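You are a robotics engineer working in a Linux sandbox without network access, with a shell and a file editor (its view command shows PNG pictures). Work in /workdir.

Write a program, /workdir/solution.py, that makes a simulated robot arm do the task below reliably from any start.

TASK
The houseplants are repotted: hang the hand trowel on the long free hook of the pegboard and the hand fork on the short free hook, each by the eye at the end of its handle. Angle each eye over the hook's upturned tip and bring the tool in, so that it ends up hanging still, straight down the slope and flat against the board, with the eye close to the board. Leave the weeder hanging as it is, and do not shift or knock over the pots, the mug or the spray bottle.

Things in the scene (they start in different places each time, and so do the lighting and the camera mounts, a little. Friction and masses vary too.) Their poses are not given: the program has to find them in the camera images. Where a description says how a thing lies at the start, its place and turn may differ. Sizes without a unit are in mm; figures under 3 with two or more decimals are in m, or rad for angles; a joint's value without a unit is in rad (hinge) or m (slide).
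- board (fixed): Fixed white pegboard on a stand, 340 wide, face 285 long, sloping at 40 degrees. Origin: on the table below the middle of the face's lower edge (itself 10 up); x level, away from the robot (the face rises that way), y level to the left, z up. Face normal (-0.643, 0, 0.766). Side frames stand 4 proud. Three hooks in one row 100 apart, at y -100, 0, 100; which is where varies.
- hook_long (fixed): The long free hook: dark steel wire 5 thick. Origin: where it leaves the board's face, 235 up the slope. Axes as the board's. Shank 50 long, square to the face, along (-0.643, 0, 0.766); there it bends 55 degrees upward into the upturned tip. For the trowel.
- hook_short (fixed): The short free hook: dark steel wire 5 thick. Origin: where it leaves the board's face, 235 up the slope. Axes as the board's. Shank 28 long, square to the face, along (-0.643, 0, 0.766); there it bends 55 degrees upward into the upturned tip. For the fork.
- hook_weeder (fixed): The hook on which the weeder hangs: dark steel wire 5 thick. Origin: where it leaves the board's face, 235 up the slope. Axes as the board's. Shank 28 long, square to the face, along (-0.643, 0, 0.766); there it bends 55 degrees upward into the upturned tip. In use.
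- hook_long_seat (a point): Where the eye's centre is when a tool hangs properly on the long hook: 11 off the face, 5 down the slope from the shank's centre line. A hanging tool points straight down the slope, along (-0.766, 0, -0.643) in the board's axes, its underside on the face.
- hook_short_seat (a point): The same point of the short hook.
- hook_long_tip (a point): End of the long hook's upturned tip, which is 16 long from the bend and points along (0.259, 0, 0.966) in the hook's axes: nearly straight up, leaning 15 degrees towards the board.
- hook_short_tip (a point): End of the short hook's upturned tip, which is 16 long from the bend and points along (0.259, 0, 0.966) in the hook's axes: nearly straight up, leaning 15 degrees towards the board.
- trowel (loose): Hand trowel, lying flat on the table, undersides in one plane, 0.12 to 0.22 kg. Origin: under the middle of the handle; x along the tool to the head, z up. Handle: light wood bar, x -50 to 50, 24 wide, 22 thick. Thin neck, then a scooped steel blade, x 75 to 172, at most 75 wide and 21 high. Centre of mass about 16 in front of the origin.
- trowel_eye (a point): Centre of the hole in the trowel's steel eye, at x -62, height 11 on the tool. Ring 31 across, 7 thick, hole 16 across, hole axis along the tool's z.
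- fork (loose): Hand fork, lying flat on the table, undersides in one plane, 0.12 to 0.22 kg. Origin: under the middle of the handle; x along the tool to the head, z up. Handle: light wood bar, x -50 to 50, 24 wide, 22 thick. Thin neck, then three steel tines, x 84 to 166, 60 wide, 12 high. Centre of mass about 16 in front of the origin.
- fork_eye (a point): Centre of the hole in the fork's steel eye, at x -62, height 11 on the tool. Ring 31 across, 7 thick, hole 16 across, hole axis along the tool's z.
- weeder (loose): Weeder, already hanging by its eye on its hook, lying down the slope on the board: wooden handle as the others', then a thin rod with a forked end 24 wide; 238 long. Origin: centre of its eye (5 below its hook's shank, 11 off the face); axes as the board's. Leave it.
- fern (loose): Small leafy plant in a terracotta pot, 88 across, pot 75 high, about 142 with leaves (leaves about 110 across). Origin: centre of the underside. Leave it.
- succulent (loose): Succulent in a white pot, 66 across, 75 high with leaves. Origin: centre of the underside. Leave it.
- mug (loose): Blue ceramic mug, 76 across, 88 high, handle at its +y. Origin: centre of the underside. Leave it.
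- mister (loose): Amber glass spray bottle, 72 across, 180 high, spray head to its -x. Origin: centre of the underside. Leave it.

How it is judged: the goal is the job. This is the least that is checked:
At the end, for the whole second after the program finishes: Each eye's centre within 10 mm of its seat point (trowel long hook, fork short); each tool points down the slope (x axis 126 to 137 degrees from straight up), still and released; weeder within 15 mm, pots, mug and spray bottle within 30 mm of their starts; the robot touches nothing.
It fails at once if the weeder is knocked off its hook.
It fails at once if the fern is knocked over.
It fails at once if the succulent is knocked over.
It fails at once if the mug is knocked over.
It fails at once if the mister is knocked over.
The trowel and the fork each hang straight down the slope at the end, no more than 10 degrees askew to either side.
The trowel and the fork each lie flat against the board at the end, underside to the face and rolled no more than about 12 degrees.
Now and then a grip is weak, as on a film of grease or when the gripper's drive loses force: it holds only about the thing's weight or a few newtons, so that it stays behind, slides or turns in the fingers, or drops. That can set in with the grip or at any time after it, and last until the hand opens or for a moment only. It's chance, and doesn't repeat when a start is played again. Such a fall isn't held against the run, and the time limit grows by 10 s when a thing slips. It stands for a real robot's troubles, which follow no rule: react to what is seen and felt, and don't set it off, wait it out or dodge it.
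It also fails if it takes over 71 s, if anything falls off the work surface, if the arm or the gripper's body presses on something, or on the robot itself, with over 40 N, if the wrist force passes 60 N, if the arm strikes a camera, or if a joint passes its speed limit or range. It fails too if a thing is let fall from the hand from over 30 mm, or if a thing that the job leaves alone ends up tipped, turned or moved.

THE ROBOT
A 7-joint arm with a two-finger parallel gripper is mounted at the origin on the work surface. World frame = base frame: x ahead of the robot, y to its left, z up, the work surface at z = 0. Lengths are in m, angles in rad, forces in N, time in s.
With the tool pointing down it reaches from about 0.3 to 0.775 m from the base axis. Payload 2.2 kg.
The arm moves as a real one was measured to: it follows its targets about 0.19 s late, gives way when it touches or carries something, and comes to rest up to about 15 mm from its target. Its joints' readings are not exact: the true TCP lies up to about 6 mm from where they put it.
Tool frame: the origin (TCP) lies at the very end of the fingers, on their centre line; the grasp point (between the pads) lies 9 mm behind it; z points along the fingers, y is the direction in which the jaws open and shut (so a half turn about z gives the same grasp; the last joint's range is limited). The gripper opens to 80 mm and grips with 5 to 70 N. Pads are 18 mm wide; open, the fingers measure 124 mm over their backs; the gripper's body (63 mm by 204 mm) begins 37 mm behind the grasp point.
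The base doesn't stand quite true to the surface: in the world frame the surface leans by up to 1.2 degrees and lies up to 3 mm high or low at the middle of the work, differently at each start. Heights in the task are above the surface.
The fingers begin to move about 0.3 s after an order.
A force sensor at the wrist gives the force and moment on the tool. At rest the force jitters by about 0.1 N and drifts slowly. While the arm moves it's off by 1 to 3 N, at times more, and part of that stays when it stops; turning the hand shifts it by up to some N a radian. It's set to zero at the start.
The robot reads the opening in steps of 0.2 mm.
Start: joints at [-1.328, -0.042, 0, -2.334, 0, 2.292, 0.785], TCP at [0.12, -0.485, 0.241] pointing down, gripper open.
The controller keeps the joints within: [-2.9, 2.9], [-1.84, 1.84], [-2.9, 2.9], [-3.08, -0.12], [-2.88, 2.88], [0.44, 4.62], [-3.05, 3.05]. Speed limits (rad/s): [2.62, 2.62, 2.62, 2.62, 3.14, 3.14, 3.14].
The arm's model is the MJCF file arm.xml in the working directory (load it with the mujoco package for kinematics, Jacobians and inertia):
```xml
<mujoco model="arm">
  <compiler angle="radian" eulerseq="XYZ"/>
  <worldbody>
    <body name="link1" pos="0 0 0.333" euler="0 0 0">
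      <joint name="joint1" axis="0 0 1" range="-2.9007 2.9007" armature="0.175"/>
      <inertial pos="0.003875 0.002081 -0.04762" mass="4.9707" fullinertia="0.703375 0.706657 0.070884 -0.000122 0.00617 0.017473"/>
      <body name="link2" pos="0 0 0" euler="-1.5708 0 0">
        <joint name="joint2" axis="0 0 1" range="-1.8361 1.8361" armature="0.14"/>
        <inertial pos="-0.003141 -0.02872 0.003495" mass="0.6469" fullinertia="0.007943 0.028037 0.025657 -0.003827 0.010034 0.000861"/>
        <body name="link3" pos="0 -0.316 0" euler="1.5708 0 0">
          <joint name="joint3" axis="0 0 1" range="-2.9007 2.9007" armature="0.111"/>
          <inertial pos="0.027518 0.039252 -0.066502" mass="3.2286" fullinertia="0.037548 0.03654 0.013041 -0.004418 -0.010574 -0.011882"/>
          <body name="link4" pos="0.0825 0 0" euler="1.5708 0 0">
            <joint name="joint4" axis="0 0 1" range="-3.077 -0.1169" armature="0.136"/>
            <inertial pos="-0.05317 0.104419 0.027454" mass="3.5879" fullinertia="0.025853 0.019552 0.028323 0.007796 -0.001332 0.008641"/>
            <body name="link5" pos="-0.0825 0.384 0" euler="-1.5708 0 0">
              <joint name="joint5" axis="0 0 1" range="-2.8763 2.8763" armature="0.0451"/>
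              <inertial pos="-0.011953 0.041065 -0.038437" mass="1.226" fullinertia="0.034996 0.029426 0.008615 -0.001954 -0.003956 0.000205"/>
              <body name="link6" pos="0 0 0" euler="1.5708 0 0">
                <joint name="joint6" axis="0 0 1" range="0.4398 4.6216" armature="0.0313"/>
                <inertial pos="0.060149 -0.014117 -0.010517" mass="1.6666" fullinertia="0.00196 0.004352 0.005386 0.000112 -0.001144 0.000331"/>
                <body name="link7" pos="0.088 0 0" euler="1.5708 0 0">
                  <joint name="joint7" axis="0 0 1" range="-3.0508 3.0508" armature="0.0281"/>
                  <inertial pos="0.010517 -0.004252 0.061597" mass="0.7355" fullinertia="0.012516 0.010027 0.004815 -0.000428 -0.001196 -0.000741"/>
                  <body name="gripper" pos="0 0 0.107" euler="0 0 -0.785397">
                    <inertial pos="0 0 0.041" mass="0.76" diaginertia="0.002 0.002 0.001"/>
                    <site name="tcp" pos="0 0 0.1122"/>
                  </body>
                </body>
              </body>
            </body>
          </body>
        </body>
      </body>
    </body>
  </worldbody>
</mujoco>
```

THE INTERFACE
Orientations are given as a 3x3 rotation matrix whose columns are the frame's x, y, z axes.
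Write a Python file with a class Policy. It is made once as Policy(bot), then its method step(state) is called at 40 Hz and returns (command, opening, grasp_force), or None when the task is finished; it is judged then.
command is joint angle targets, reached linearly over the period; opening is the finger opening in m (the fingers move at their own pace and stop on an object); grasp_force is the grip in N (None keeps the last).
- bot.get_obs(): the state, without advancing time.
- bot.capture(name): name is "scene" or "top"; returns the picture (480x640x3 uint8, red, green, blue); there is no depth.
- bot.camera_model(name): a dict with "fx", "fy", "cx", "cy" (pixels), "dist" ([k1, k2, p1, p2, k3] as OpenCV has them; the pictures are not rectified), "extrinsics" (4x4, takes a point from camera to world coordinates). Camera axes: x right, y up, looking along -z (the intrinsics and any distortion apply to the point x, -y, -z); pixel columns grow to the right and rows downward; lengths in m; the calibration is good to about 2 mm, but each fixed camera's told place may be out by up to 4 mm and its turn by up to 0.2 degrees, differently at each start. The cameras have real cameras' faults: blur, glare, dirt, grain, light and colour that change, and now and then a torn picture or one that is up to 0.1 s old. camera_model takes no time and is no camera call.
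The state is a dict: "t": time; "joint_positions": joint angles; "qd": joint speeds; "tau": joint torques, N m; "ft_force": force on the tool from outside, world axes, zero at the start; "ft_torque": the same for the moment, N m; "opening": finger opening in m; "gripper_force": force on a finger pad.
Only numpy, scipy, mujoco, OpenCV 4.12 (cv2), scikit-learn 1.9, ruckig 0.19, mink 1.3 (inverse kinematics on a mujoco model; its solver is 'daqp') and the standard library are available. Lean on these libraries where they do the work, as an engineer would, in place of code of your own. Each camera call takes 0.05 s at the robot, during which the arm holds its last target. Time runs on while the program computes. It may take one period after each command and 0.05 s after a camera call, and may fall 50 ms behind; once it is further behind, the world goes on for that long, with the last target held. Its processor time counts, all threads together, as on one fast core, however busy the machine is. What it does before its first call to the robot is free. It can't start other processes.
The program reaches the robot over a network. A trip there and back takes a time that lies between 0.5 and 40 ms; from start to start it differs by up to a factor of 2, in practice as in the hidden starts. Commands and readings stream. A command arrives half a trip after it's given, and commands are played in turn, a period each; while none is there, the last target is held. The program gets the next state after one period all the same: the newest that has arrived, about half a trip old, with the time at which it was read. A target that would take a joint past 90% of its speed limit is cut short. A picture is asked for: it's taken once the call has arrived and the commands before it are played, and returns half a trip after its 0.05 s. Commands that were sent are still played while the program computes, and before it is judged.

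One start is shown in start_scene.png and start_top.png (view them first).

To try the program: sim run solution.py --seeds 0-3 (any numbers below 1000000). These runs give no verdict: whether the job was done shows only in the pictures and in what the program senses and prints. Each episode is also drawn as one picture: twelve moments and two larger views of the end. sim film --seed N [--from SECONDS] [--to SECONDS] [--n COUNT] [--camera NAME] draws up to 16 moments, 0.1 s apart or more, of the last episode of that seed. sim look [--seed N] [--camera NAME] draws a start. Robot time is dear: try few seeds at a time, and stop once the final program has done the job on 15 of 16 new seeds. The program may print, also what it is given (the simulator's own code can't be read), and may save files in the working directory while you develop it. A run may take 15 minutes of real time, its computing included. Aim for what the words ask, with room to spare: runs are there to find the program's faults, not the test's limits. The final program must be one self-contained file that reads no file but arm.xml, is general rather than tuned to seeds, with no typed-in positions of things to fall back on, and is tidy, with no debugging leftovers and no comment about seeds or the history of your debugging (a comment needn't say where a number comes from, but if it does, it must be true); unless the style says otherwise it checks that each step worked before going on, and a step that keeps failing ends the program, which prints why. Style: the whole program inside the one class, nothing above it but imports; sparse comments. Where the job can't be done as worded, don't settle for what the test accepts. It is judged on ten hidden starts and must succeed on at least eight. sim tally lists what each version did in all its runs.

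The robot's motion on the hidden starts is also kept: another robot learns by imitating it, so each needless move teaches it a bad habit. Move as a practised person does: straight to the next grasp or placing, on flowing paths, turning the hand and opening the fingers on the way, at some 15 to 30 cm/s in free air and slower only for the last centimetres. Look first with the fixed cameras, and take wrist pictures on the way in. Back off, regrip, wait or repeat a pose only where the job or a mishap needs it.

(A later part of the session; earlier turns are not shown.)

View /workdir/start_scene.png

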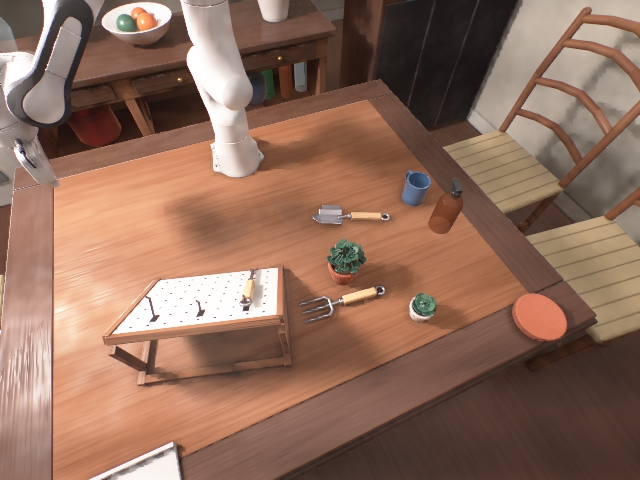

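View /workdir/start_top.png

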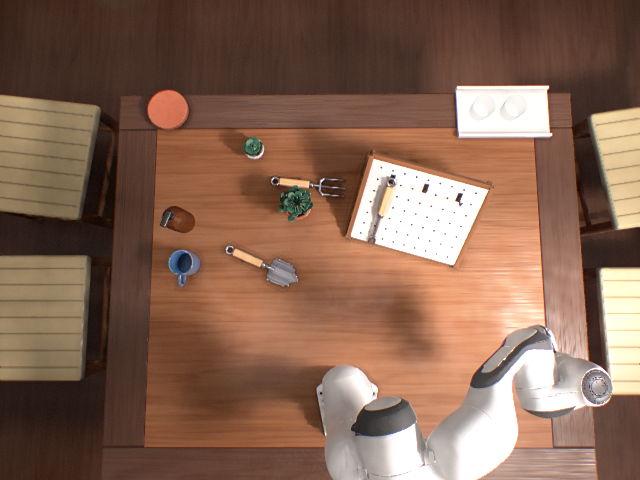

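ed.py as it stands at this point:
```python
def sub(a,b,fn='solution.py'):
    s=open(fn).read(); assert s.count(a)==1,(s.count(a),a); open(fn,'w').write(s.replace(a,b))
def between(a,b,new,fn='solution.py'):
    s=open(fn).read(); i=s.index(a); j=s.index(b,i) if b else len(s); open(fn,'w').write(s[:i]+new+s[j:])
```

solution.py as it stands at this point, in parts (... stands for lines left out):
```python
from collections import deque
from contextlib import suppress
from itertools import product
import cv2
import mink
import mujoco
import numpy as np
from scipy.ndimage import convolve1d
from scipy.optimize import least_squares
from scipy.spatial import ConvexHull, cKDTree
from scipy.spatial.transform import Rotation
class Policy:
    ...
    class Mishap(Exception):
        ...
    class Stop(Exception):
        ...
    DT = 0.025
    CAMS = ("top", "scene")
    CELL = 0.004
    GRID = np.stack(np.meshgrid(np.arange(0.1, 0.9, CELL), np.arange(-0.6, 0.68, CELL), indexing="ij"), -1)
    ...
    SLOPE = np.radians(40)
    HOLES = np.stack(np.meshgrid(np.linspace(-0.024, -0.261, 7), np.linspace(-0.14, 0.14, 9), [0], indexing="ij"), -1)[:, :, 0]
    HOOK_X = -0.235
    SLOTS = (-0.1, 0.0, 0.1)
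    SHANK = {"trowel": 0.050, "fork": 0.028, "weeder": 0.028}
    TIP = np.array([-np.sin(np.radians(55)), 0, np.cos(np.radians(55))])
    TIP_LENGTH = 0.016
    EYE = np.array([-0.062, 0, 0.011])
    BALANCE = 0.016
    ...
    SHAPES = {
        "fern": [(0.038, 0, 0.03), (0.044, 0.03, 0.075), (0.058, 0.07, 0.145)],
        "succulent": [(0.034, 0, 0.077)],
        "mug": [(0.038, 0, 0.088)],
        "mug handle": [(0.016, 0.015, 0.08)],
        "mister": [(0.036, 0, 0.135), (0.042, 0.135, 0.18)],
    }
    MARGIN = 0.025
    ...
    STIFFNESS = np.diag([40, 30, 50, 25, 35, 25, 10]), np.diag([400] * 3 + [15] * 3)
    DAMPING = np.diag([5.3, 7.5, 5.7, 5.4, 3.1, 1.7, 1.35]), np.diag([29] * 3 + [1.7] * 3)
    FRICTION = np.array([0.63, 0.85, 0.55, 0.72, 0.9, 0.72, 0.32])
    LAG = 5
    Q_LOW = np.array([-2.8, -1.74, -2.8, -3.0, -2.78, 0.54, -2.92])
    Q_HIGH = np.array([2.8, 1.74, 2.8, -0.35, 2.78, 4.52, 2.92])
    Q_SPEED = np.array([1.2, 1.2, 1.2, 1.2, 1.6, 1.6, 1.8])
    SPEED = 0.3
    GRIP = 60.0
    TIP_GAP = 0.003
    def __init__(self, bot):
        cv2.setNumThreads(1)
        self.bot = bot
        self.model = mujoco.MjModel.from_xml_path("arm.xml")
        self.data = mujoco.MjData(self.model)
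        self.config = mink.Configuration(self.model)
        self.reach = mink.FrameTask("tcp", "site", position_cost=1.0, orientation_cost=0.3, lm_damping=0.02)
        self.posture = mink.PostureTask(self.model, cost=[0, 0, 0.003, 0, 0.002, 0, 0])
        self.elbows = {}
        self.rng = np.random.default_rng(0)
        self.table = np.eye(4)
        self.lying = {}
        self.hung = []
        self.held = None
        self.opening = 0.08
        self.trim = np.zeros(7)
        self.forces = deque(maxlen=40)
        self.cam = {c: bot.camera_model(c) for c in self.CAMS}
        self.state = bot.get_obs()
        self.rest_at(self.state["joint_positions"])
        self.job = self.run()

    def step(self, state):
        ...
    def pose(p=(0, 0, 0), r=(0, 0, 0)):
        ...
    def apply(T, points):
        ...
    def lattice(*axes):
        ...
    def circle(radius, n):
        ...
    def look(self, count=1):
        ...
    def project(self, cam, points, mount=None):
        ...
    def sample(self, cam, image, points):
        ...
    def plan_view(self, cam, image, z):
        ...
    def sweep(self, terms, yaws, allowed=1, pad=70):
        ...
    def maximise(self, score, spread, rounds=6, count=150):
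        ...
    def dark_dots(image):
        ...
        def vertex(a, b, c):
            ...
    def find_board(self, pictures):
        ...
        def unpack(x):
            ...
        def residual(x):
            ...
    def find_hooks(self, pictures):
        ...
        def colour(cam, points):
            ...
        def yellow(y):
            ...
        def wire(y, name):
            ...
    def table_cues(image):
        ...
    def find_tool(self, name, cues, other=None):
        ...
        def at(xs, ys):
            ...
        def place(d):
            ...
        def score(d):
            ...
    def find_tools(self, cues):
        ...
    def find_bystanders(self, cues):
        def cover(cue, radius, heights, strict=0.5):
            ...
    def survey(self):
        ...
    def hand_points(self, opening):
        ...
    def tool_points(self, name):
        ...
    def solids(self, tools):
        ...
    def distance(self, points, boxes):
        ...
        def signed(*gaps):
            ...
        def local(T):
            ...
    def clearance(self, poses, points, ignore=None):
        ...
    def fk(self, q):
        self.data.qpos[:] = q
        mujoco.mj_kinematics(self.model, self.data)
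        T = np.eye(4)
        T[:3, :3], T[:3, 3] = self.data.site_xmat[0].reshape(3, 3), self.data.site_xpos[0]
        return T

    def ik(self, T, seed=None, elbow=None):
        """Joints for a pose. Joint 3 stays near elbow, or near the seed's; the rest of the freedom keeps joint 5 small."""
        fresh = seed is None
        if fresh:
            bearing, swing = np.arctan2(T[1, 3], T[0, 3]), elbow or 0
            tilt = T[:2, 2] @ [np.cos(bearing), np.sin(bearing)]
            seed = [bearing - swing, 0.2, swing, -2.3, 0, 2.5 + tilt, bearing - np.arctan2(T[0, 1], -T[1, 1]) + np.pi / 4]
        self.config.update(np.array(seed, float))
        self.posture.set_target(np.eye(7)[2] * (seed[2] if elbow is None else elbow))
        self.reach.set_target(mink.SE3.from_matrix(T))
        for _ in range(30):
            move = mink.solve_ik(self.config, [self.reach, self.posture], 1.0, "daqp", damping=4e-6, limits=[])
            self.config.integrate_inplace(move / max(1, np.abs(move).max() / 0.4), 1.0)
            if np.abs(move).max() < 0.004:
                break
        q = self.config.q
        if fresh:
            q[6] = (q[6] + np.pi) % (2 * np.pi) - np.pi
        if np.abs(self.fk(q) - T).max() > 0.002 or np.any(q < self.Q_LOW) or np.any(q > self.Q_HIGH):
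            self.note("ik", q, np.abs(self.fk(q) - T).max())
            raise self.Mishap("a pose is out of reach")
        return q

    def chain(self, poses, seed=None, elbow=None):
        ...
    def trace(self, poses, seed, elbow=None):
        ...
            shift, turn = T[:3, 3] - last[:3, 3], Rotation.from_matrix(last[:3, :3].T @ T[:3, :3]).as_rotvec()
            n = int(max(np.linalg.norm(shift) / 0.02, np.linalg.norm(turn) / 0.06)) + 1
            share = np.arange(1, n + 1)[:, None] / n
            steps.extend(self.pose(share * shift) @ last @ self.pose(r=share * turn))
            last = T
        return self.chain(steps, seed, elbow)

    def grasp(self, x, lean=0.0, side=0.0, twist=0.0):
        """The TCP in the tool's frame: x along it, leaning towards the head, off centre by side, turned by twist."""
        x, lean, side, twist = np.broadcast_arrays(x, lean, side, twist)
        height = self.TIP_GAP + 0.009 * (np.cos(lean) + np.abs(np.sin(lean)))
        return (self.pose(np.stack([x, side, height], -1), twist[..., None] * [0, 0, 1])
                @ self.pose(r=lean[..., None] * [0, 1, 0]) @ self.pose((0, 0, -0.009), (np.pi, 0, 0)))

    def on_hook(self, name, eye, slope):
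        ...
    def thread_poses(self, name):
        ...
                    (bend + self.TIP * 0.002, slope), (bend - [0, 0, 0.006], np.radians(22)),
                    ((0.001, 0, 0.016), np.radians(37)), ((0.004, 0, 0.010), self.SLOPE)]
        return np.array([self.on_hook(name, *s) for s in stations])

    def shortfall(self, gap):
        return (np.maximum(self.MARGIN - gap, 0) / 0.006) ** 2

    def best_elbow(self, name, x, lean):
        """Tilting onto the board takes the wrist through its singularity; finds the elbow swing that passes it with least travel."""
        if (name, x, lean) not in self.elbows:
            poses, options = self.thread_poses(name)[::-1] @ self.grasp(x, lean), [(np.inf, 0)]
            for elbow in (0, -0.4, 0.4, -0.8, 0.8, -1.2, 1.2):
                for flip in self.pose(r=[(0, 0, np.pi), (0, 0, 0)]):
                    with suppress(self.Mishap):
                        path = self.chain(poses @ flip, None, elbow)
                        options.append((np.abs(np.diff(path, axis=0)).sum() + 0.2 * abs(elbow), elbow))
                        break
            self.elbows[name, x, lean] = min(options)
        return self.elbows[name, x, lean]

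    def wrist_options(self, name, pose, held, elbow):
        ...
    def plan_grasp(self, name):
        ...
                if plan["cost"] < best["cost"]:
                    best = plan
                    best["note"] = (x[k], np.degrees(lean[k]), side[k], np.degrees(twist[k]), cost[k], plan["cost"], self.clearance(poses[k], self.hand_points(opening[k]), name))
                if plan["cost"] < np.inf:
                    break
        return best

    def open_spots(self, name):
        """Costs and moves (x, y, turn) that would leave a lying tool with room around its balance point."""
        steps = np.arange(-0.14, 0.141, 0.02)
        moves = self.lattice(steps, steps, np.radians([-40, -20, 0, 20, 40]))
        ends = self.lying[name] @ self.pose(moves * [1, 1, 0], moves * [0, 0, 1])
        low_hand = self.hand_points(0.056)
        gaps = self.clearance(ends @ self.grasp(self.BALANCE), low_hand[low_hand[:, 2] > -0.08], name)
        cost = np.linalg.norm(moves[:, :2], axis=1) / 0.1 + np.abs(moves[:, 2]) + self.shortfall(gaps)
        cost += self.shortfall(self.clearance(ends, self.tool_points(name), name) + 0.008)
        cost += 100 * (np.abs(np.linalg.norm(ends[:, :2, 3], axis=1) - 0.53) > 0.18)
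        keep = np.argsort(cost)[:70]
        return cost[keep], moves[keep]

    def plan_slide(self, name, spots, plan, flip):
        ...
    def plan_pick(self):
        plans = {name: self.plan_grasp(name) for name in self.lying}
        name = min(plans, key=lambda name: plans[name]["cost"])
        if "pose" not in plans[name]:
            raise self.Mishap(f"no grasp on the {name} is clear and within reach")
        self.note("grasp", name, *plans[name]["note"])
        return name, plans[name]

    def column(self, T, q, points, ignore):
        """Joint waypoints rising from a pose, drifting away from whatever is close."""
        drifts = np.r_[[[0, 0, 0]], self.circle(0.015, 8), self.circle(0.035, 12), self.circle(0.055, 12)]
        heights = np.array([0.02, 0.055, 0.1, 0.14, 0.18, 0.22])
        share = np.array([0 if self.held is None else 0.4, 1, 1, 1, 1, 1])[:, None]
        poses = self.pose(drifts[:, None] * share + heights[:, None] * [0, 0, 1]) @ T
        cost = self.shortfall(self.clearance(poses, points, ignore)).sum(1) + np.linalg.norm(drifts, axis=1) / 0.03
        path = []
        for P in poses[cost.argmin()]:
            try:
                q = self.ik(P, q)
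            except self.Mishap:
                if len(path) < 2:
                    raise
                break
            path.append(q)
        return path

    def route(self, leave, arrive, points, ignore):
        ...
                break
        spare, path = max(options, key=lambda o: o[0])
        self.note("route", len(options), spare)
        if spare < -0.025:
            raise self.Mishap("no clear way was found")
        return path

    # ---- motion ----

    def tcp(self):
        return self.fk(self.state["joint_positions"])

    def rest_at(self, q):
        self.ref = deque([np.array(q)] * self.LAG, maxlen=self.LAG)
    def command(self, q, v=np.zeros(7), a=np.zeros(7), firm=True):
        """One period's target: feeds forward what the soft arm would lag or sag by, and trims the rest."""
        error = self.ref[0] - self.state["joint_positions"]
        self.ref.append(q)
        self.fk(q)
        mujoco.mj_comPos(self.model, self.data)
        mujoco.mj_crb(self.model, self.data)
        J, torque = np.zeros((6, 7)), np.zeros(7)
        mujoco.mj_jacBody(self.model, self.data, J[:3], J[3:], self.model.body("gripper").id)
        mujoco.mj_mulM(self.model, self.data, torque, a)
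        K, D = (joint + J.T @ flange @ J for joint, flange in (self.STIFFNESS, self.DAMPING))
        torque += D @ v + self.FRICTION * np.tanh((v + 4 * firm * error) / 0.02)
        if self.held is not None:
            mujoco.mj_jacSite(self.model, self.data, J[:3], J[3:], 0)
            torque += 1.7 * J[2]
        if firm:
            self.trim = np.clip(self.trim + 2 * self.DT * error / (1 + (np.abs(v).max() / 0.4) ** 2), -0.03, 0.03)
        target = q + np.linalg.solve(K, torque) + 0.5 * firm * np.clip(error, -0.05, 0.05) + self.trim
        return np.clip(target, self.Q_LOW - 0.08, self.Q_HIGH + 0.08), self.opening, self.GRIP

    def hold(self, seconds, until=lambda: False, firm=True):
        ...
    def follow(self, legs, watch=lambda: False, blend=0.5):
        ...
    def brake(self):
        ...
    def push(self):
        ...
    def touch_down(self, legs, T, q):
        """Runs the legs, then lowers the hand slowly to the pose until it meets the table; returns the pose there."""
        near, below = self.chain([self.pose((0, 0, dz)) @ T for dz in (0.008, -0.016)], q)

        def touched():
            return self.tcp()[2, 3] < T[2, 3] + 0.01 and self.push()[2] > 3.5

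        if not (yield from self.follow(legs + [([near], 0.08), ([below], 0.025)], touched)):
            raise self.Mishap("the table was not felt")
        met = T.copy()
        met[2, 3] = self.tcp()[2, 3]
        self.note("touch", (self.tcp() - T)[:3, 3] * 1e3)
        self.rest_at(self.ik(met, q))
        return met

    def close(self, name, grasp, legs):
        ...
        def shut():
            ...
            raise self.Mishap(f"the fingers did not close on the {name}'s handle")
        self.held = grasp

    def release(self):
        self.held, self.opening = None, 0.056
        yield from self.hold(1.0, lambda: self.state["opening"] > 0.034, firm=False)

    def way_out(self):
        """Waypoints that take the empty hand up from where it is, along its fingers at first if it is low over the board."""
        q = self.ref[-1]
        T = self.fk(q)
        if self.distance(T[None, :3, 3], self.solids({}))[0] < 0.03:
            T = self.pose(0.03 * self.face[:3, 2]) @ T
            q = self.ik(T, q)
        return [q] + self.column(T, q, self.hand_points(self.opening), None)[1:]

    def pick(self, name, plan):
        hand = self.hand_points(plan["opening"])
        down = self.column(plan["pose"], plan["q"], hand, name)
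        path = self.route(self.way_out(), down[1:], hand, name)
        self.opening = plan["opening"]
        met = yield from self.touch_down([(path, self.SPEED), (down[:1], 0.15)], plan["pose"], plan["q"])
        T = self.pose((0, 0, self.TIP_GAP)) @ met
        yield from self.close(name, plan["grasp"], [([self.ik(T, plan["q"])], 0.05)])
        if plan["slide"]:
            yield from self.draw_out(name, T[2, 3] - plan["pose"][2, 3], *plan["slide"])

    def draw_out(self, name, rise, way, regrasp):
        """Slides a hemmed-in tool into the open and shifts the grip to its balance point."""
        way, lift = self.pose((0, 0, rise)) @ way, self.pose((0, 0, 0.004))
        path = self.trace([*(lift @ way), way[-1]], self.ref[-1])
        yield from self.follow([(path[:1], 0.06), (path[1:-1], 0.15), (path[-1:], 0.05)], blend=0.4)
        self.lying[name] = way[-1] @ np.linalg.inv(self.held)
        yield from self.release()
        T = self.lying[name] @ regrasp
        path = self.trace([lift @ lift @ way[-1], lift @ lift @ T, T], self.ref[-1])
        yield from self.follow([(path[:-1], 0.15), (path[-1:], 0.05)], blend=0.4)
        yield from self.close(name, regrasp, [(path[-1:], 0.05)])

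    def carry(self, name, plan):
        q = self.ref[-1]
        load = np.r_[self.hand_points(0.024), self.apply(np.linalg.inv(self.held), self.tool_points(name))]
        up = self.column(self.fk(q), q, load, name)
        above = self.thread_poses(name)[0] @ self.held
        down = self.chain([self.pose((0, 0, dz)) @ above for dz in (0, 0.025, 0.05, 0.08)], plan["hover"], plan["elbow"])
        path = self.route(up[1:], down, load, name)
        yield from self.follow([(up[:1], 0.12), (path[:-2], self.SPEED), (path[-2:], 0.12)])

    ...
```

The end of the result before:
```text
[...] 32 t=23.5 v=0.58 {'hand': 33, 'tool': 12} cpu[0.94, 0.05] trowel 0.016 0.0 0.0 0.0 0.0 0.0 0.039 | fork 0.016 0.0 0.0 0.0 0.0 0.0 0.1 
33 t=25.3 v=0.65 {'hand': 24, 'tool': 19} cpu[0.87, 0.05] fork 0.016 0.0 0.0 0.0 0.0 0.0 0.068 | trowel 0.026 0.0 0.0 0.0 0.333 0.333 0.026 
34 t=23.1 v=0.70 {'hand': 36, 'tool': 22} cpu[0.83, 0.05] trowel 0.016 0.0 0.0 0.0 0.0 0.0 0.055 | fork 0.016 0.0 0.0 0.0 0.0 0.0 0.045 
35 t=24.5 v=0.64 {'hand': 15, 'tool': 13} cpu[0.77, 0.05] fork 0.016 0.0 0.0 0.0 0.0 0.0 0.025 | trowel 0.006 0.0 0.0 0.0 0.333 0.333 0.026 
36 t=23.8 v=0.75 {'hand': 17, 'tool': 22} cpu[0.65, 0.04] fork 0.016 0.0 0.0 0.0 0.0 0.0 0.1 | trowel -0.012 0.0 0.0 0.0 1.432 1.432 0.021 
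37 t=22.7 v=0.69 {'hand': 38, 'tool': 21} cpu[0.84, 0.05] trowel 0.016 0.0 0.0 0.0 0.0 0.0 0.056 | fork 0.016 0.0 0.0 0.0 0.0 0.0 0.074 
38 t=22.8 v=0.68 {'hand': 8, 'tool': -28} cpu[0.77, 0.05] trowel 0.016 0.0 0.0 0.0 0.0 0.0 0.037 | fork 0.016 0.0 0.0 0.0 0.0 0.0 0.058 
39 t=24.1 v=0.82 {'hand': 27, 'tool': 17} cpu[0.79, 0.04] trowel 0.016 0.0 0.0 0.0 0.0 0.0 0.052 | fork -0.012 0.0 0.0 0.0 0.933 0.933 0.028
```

```bash
cd /workdir; python - <<'E'
from ed import *
between('    def ik(self','    def grasp(self','''    def ik(self, T, seed, elbow, spin_limit=True):
        """Joints for a pose; the spare freedom keeps joint 3 near elbow and joint 5 small."""
        if seed is None:
            bearing = np.arctan2(T[1, 3], T[0, 3])
            tilt = T[:2, 2] @ [np.cos(bearing), np.sin(bearing)]
            seed = [bearing - elbow, 0.2, elbow, -2.3, 0, 2.5 + tilt, bearing - np.arctan2(T[0, 1], -T[1, 1]) + np.pi / 4]
        self.config.update(np.array(seed, float))
        self.posture.set_target(np.eye(7)[2] * elbow)
        self.reach.set_target(mink.SE3.from_matrix(T))
        for _ in range(30):
            move = mink.solve_ik(self.config, [self.reach, self.posture], 1.0, "daqp", damping=4e-6, limits=[])
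            self.config.integrate_inplace(move / max(1, np.abs(move).max() / 0.4), 1.0)
            if np.abs(move).max() < 0.004:
                break
        q = self.config.q
        outside = (q < self.Q_LOW) | (q > self.Q_HIGH)
        if np.abs(self.fk(q) - T).max() > 0.002 or outside[:6 + spin_limit].any():
            self.note("ik", q, np.abs(self.fk(q) - T).max())
            raise self.Mishap("a pose is out of reach")
        return q

    def chain(self, poses, seed=None, elbow=0.0):
        """Joints for poses in turn. Without a seed, joint 7 is left for the caller to bring into its range."""
        path = [seed]
        for T in poses:
            path.append(self.ik(T, path[-1], elbow, seed is not None))
        return path[1:]

    def trace(self, poses, seed):
        """Like chain, with waypoints in between so that the hand keeps to straight lines."""
        steps, last = [], self.fk(seed)
        for T in poses:
            shift, turn = T[:3, 3] - last[:3, 3], Rotation.from_matrix(last[:3, :3].T @ T[:3, :3]).as_rotvec()
            n = int(max(np.linalg.norm(shift) / 0.02, np.linalg.norm(turn) / 0.06)) + 1
            share = np.arange(1, n + 1)[:, None] / n
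            steps.extend(self.pose(share * shift) @ last @ self.pose(r=share * turn))
            last = T
        return self.chain(steps, seed, self.elbow)

    def half_turned(self, path, flip):
        """The path with joint 7 a half turn on if flip, brought into its range; None if it does not fit."""
        path = np.array(path)
        path[:, 6] += np.pi * flip
        path[:, 6] -= 2 * np.pi * np.round(path[:, 6].mean() / (2 * np.pi))
        return path if np.abs(path[:, 6]).max() < self.Q_HIGH[6] - 0.06 else None

''')
between('    def best_elbow','    def open_spots','''    def threadings(self, name, x, lean):
        """Per half turn of the hand, (joint travel, elbow, joints above the hook) of the calmest way onto the hook.

        Tilting onto the board takes the wrist through its singularity, unless the elbow is swung to suit.
        """
        if (name, x, lean) not in self.known_threadings:
            poses, options = self.thread_poses(name)[::-1] @ self.grasp(x, lean), ([], [])
            for elbow in (0, -0.4, 0.4, -0.8, 0.8, -1.2, 1.2):
                with suppress(self.Mishap):
                    path = self.chain(poses, None, elbow)
                    path += self.chain([self.pose((0, 0, 0.06)) @ poses[-1]], None if abs(path[-1][6]) > 9 else None, elbow)[:0]
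                    travel = np.abs(np.diff(path, axis=0)).sum() + 0.2 * abs(elbow)
                    for flip in (0, 1):
                        if (turned := self.half_turned(path, flip)) is not None:
                            options[flip].append((travel, elbow, turned[-1]))
            self.known_threadings[name, x, lean] = [min(o, default=None) for o in options]
        return self.known_threadings[name, x, lean]

    def wrist_options(self, name, pose, final):
        """The hand's half turns that reach both a grasp and the hook, least joint travel first."""
        options = []
        with suppress(self.Mishap):
            down = self.chain([pose, self.pose((0, 0, 0.1)) @ pose])
            for flip, threading in enumerate(self.threadings(name, *final)):
                if threading and (turned := self.half_turned(down, flip)) is not None:
                    (travel, elbow, hover), q = threading, turned[0]
                    effort = 0.5 * abs(q[6] - self.ref[-1][6]) + abs(hover[6] - q[6]) + 2 * travel
                    options.append((effort, self.pose(r=(0, 0, np.pi * flip)), travel, dict(q=q, hover=hover, elbow=elbow)))
        return [option[1:] for option in sorted(options, key=lambda option: option[0])]

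    def plan_grasp(self, name):
        """The handiest grasp that clears the neighbours. One unfit for hanging comes with a slide into the open."""
        tool, rad = self.lying[name], np.radians
        along, leans = [-0.04, -0.028, -0.012, -0.004, 0.006, 0.016, 0.026, 0.036, 0.044], rad([-45, -30, -15, 0, 12, 24, 34])
        x, lean, side, twist = np.r_[self.lattice(along, leans, [0, -0.008, 0.008, -0.016, 0.016], [0]),
                                     self.lattice(along, leans, [0], rad([-20, -10, 10, 20])),
                                     self.lattice(self.EYE[:1], leans[:4], [0], rad([-30, -15, 0, 15, 30]))].T
        by_eye, direct = x < -0.05, (x > -0.013) & (lean > -0.01) & (lean < 0.45)
        awkward = np.abs(x - self.BALANCE) / 0.03 + (np.abs(lean) + np.abs(twist)) / 0.3
        cost = np.where(direct, awkward, 4 + 0.3 * awkward + by_eye) + np.abs(side) / 0.012 + ~by_eye * np.abs(twist) / 0.15
        opening = np.where(by_eye, 0.056, np.minimum(0.056 + 2 * np.abs(side) + 0.03 * np.abs(twist), 0.08))
        # Closing on the handle centres and aligns it; the round eye stays as it lies.
        poses, grasps = tool @ self.grasp(x, lean, side, twist), self.grasp(x, lean, 0, twist * by_eye)
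        pushed = self.shortfall(self.clearance(np.r_[[tool], poses @ np.linalg.inv(grasps)], self.tool_points(name), name))
        cost += np.maximum(pushed[1:] - pushed[0], 0)
        for width in np.unique(opening):
            cost[opening == width] += self.shortfall(self.clearance(poses[opening == width], self.hand_points(width), name))

        best, spots, slides = dict(cost=22), None, 0
        for k in np.argsort(cost)[:60]:
            if cost[k] >= best["cost"]:
                break
            if not direct[k] and slides >= 4:
                continue
            for flip, travel, joints in self.wrist_options(name, poses[k], (x[k], lean[k]) if direct[k] else (self.BALANCE, 0)):
                plan = dict(joints, cost=cost[k] + max(travel - 3.5, 0), pose=poses[k] @ flip, grasp=grasps[k] @ flip,
                            opening=opening[k], slide=None)
                if not direct[k]:
                    spots, slides = spots or self.open_spots(name), slides + 1
                    extra, plan["slide"] = self.plan_slide(name, spots, plan, flip)
                    plan["cost"] += extra
                if plan["cost"] < best["cost"]:
                    best = plan
                    best["note"] = (x[k], np.degrees(lean[k]), side[k], np.degrees(twist[k]), cost[k], plan["cost"], self.clearance(poses[k], self.hand_points(opening[k]), name))
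                if plan["cost"] < np.inf:
                    break
        return best

''')
sub('''                    path += self.chain([self.pose((0, 0, 0.06)) @ poses[-1]], None if abs(path[-1][6]) > 9 else None, elbow)[:0]\n''','')
sub('self.elbows = {}','self.known_threadings = {}\n        self.elbow = 0.0')
sub('-2.92])','-2.99])');sub(' 2.92])',' 2.99])');sub('self.Q_LOW - 0.08, self.Q_HIGH + 0.08','self.Q_LOW - 0.04, self.Q_HIGH + 0.04')
between('    def column','    # ---- motion','''    def column(self, T, points, ignore):
        """Poses rising from T, drifting away from whatever is close."""
        drifts = np.r_[[[0, 0, 0]], self.circle(0.015, 8), self.circle(0.035, 12), self.circle(0.055, 12)]
        heights = np.array([0.02, 0.04, 0.06, 0.1, 0.14, 0.18, 0.22])
        share = np.array([0, 0.5, 1, 1, 1, 1, 1] if self.held is None else [0.4, 0.8, 1, 1, 1, 1, 1])
        poses = self.pose(drifts[:, None] * share[:, None] + heights[:, None] * [0, 0, 1]) @ T
        cost = self.shortfall(self.clearance(poses, points, ignore)).sum(1) + np.linalg.norm(drifts, axis=1) / 0.03
        return poses[cost.argmin()]

    def rise(self, poses, q, elbow):
        """Joints for as many of the rising poses as are within reach."""
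        path = self.chain(poses[:1], q, elbow)
        with suppress(self.Mishap):
            for T in poses[1:]:
                path += self.chain([T], path[-1], elbow)
        return path

    def route(self, leave, arrive, elbow, points, ignore):
        """Joins two rising columns of joints by the lowest arch about the base that stays clear."""
        u = np.linspace(0, 1, 21)[:, None]
        ease = 3 * u ** 2 - 2 * u ** 3
        options = []
        for i, j in sorted(product(range(len(leave)), range(len(arrive))), key=sum):
            seeds = leave[i] + ease * (arrive[j] - leave[i])
            poses = np.array([self.fk(q) for q in seeds])
            x, y, z = poses[[0, -1], :3, 3].T
            a, b = np.c_[np.hypot(x, y), np.arctan2(y, x), z]
            radius, bearing, height = (a + ease * (b - a)).T
            lift = 0.15 * np.linalg.norm(poses[0, :3, 3] - poses[-1, :3, 3]) * np.sqrt(u * (1 - u))[:, 0]
            poses[:, :3, 3] = np.c_[radius * np.cos(bearing), radius * np.sin(bearing), height + lift]
            gaps = self.clearance(poses, points, ignore)
            gone, left = (np.linalg.norm(poses[:, :3, 3] - end[:3, 3], axis=1) for end in poses[[0, -1]])
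            need = np.minimum(np.minimum(gaps[0] + 0.15 * gone, gaps[-1] + 0.15 * left), self.MARGIN + 0.012) - 0.003
            options.append((min((gaps - need).min(), 0), i, j, poses, seeds))
            if options[-1][0] == 0:
                break
        for spare, i, j, poses, seeds in sorted(options, key=lambda option: -option[0])[:3]:
            self.note("route", len(options), spare, i, j)
            if spare > -0.025:
                with suppress(self.Mishap):
                    swing = self.elbow + ease[:, 0] * (elbow - self.elbow)
                    arch = [self.ik(*args) for args in zip(poses[1:-1], seeds[1:], swing[1:])]
                    self.elbow = elbow
                    return leave[:i + 1] + arch + arrive[j::-1]
        raise self.Mishap("no clear way was found")

''')
between('    def way_out','    def draw_out','''    def way_out(self):
        """Joints that take the empty hand up from where it is, square off the board at first if it is low over it."""
        q = self.ref[-1]
        T = self.fk(q)
        if self.distance(T[None, :3, 3], self.solids({})[:1])[0] < 0.03:
            off = self.pose(np.outer([0.02, 0.04], self.face[:3, 2])) @ T
            return self.rise([*off, *(self.pose(self.lattice([0], [0], [0.04, 0.08, 0.12])) @ off[-1])], q, self.elbow)
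        above = self.rise(self.column(T, self.hand_points(self.opening), None), q, self.elbow)
        return [q] + above if T[2, 3] > 0.1 else above

    def pick(self, name, plan):
        hand = self.hand_points(plan["opening"])
        down = self.rise(self.column(plan["pose"], hand, name), plan["q"], 0)
        path = self.route(self.way_out(), down[2:], 0, hand, name)
        self.opening = plan["opening"]
        met = yield from self.touch_down([(path, self.SPEED), (down[1::-1], 0.15)], plan["pose"], plan["q"])
        T = self.pose((0, 0, self.TIP_GAP)) @ met
        yield from self.close(name, plan["grasp"], [(self.chain([T], plan["q"]), 0.05)])
        if plan["slide"]:
            yield from self.draw_out(name, T[2, 3] - plan["pose"][2, 3], *plan["slide"])

''')
sub('self.rest_at(self.ik(met, q))','self.rest_at(self.chain([met], q)[0])')
between('        up = self.column(self.fk','    #HANG','''        up = self.rise(self.column(self.fk(q), load, name), q, self.elbow)
        above = self.thread_poses(name)[0] @ self.held
        down = self.rise(self.pose(self.lattice([0], [0], [0, 0.02, 0.045, 0.07])) @ above, plan["hover"], plan["elbow"])
        path = self.route(up[2:], down, plan["elbow"], load, name)
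        yield from self.follow([(up[:2], 0.15), (path[:-1], self.SPEED), (path[-1:], 0.12)])

''')
s=open('tail.txt').read().replace(', plan["elbow"])',')');open('tail.txt','w').write(s)
E
export OMP_NUM_THREADS=1; python dry.py | grep .
```

```text
0 t=23.8 v=0.67 {'hand': 34, 'tool': 27} cpu[0.85, 0.03, 0.04] trowel 0.016 0.0 0.0 0.0 0.0 0.0 0.041 | fork 0.016 0.0 0.0 0.0 0.0 0.0 0.047 
1 t=32.7 v=0.94 {'hand': 12, 'tool': 58} cpu[0.95, 0.05, 0.14, 0.05] fork -0.062 0.0 0.0 15.0 6.042 6.442 0.026 | trowel -0.04 0.0 0.0 20.0 8.077 8.609 0.019 
2 t=23.1 v=0.73 {'hand': 13, 'tool': 23} cpu[0.91, 0.05, 0.04] trowel -0.012 0.0 0.0 0.0 0.933 0.933 0.028 | fork 0.044 0.0 -0.016 0.0 4.393 4.393 0.016 
3 t=26.1 v=0.72 {'hand': 15, 'tool': 18} cpu[0.97, 0.11, 0.03] trowel 0.006 0.0 0.0 0.0 0.409 0.409 0.023 | fork -0.062 0.0 0.0 30.0 6.304 7.255 0.032 
4 t=26.0 v=0.70 {'hand': 17, 'tool': 35} cpu[0.92, 0.1] fork 0.016 0.0 0.0 0.0 0.0 0.0 0.037 | trowel -0.062 -30.0 0.0 -30.0 6.827 7.683 0.027 
5 t=32.8 v=0.78 {'hand': 24, 'tool': 25} cpu[0.93, 0.14] trowel -0.062 0.0 0.0 -30.0 6.304 7.304 0.028 | fork -0.062 0.0 0.0 -15.0 6.042 6.936 0.037 
6 t=23.7 v=0.69 {'hand': 23, 'tool': 20} cpu[0.86, 0.03, 0.05] fork 0.036 0.0 0.0 0.0 0.721 0.721 0.024 | trowel -0.012 0.0 -0.008 0.0 1.6 1.6 0.025 
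7 t=23.7 v=0.90 {'hand': 16, 'tool': 44} cpu[0.78, 0.05] fork 0.016 0.0 -0.016 0.0 1.333 1.333 0.028 | trowel 0.036 0.0 0.016 0.0 2.794 2.911 0.02 
8 t=27.7 v=0.81 {'hand': 23, 'tool': 25} cpu[0.9, 0.04, 0.16] fork 0.016 0.0 0.0 0.0 0.0 0.0 0.027 | trowel -0.062 0.0 0.0 30.0 6.304 7.749 0.028 
9 t=25.2 v=0.87 {'hand': 17, 'tool': 22} cpu[0.86, 0.16, 0.03] trowel 0.044 0.0 0.0 0.0 1.4 1.4 0.021 | fork -0.012 0.0 0.0 20.0 5.299 5.299 0.019 
10 t=28.0 v=0.71 {'hand': 18, 'tool': 20} cpu[1.0, 0.13] fork 0.016 0.0 0.0 0.0 0.0 0.0 0.07 | trowel -0.062 0.0 0.0 -15.0 6.042 6.738 0.034 
11 t=15.1 v=0.60 {'hand': 20, 'tool': 100} cpu[0.93] trowel -0.062 -15.0 0.0 -15.0 6.341 7.21 0.024('route', 1, 0, 0, 0) Stopped at 15.1 s: no grasp on the fork is clear and within reach
12 t=31.2 v=0.75 {'hand': 15, 'tool': 33} cpu[0.98, 0.04, 0.17, 0.03] fork -0.012 0.0 0.0 10.0 3.977 3.977 0.018 | trowel -0.04 -45.0 0.0 0.0 5.345 6.985 0.027 
13 t=23.0 v=0.69 {'hand': 18, 'tool': 3} cpu[0.92, 0.03, 0.05] fork 0.016 0.0 0.0 0.0 0.0 0.0 0.066 | trowel -0.004 0.0 0.0 0.0 0.667 0.667 0.031 
14 t=26.7 v=0.82 {'hand': 18, 'tool': 8} cpu[0.83, 0.04, 0.06] fork 0.044 0.0 0.0 0.0 0.933 0.933 0.026 | trowel -0.012 0.0 0.0 0.0 0.933 0.933 0.027 
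15 t=22.7 v=0.65 {'hand': 21, 'tool': 22} cpu[0.86, 0.05] fork 0.016 0.0 0.0 0.0 0.0 0.0 0.05 | trowel -0.012 0.0 0.016 0.0 2.616 2.616 0.021 
16 t=26.4 v=0.96 {'hand': 19, 'tool': 23} cpu[0.76, 0.04, 0.08] fork 0.016 0.0 0.0 0.0 0.0 0.0 0.04 | trowel 0.044 12.0 0.0 0.0 2.051 2.051 0.021 
17 t=13.1 v=0.61 {'hand': 14, 'tool': 16} cpu[0.94, 0.03, 0.06] fork 0.006 0.0 0.0 10.0 4.776 4.776 0.015('route', 12, 0, 2, 2) Stopped at 13.1 s: no grasp on the trowel is clear and within reach
18 t=25.0 v=0.81 {'hand': 18, 'tool': 34} cpu[0.78, 0.05, 0.04] fork -0.012 0.0 0.0 0.0 0.933 0.933 0.027 | trowel 0.044 24.0 0.0 0.0 2.814 2.814 0.021 
19 t=29.6 v=0.60 {'hand': 23, 'tool': 45} cpu[1.17, 0.12] trowel -0.04 -30.0 0.0 0.0 5.084 6.084 0.026 | fork -0.062 0.0 0.0 15.0 6.042 6.866 0.042 
20 t=27.8 v=1.10 {'hand': 18, 'tool': 20} cpu[0.91, 0.05, 0.12, 0.03] fork 0.044 24.0 -0.016 0.0 3.824 3.824 0.023 | trowel -0.062 -15.0 0.0 30.0 6.725 7.75 0.023 
21 t=23.7 v=0.74 {'hand': 26, 'tool': 20} cpu[0.9, 0.03, 0.04] trowel 0.016 0.0 0.0 0.0 0.0 0.0 0.027 | fork 0.016 0.0 0.0 0.0 0.0 0.0 0.046 
22 t=24.3 v=0.94 {'hand': 22, 'tool': 26} cpu[0.89, 0.04, 0.06, 0.03] trowel 0.016 0.0 0.0 0.0 0.0 0.0 0.035 | fork 0.016 0.0 0.0 0.0 0.053 0.053 0.024 
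23 t=10.3 v=0.69 {'hand': 89, 'tool': 22} cpu[0.96, 0.1] fork 0.016 0.0 0.0 0.0 0.0 0.0 0.028('ik', array([ 0.68106407,  1.62032314, -0.17047956, -0.16985312, -0.17012172,
        1.39592449,  0.0527346 ]), np.float64(0.031164905188057923)) Stopped at 10.3 s: no grasp on the trowel is clear and within reach
24 t=25.0 v=0.88 {'hand': 47, 'tool': 25} cpu[0.8, 0.06] trowel 0.016 0.0 0.0 0.0 0.0 0.0 0.049 | fork 0.016 0.0 0.0 0.0 0.0 0.0 0.1 
25 t=25.1 v=0.70 {'hand': 20, 'tool': 9} cpu[0.79, 0.03, 0.04] fork 0.016 0.0 0.0 0.0 0.192 0.192 0.022 | trowel 0.016 0.0 0.0 0.0 0.331 0.331 0.022 
26 t=25.5 v=1.17 {'hand': 22, 'tool': 31} cpu[0.87, 0.04, 0.07, 0.04] fork -0.012 0.0 0.0 0.0 0.933 0.933 0.027 | trowel 0.036 24.0 0.0 0.0 2.063 2.476 0.025 
27 t=27.5 v=0.91 {'hand': 15, 'tool': 21} cpu[1.12, 0.05, 0.06, 0.05] trowel 0.044 0.0 0.0 0.0 1.473 1.473 0.021 | fork 0.044 12.0 0.0 0.0 1.937 1.937 0.022 
28 t=23.9 v=0.66 {'hand': 22, 'tool': 22} cpu[0.86, 0.03, 0.05] trowel 0.016 0.0 0.0 0.0 0.0 0.0 0.064 | fork -0.012 0.0 -0.008 0.0 1.751 1.751 0.023 
29 t=28.6 v=0.63 {'hand': 25, 'tool': 33} cpu[0.82, 0.12] trowel 0.016 0.0 0.0 0.0 0.0 0.0 0.05 | fork -0.04 0.0 0.0 0.0 4.56 5.56 0.028 
30 t=27.3 v=0.69 {'hand': 21, 'tool': 26} cpu[1.03, 0.04, 0.12, 0.04] trowel 0.044 12.0 0.0 0.0 1.632 1.752 0.025 | fork -0.04 0.0 0.0 0.0 4.595 5.091 0.024 
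31 t=24.0 v=0.58 {'hand': 21, 'tool': 17} cpu[0.81, 0.05] fork 0.026 0.0 0.0 0.0 0.333 0.333 0.027 | trowel 0.006 0.0 0.0 0.0 0.333 0.333 0.029 
32 t=23.4 v=0.59 {'hand': 33, 'tool': 12} cpu[0.85, 0.04] trowel 0.016 0.0 0.0 0.0 0.0 0.0 0.039 | fork 0.016 0.0 0.0 0.0 0.0 0.0 0.1 
33 t=25.5 v=0.77 {'hand': 24, 'tool': 18} cpu[0.97, 0.06, 0.03] fork 0.016 0.0 0.0 0.0 0.0 0.0 0.068 | trowel 0.026 0.0 0.0 0.0 0.333 0.333 0.026 
34 t=22.5 v=0.73 {'hand': 33, 'tool': 21} cpu[0.78, 0.05, 0.03] trowel 0.016 0.0 0.0 0.0 0.0 0.0 0.055 | fork 0.016 0.0 0.0 0.0 0.0 0.0 0.045 
35 t=24.3 v=0.63 {'hand': 15, 'tool': 11} cpu[0.83, 0.05] fork 0.016 0.0 0.0 0.0 0.0 0.0 0.025 | trowel 0.006 0.0 0.0 0.0 0.333 0.333 0.026 
36 t=23.8 v=0.79 {'hand': 17, 'tool': 22} cpu[0.86, 0.05, 0.04] fork 0.016 0.0 0.0 0.0 0.0 0.0 0.1 | trowel -0.012 0.0 0.0 0.0 1.432 1.432 0.021 
37 t=22.9 v=0.85 {'hand': 38, 'tool': 21} cpu[0.87, 0.03, 0.06] trowel 0.016 0.0 0.0 0.0 0.0 0.0 0.056 | fork 0.016 0.0 0.0 0.0 0.0 0.0 0.074 
38 t=22.5 v=0.68 {'hand': 6, 'tool': -28} cpu[0.92, 0.04, 0.05] trowel 0.016 0.0 0.0 0.0 0.0 0.0 0.037 | fork 0.016 0.0 0.0 0.0 0.0 0.0 0.058 
39 t=24.2 v=0.83 {'hand': 27, 'tool': 18} cpu[0.69, 0.05] trowel 0.016 0.0 0.0 0.0 0.0 0.0 0.052 | fork -0.012 0.0 0.0 0.0 0.933 0.933 0.028
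```

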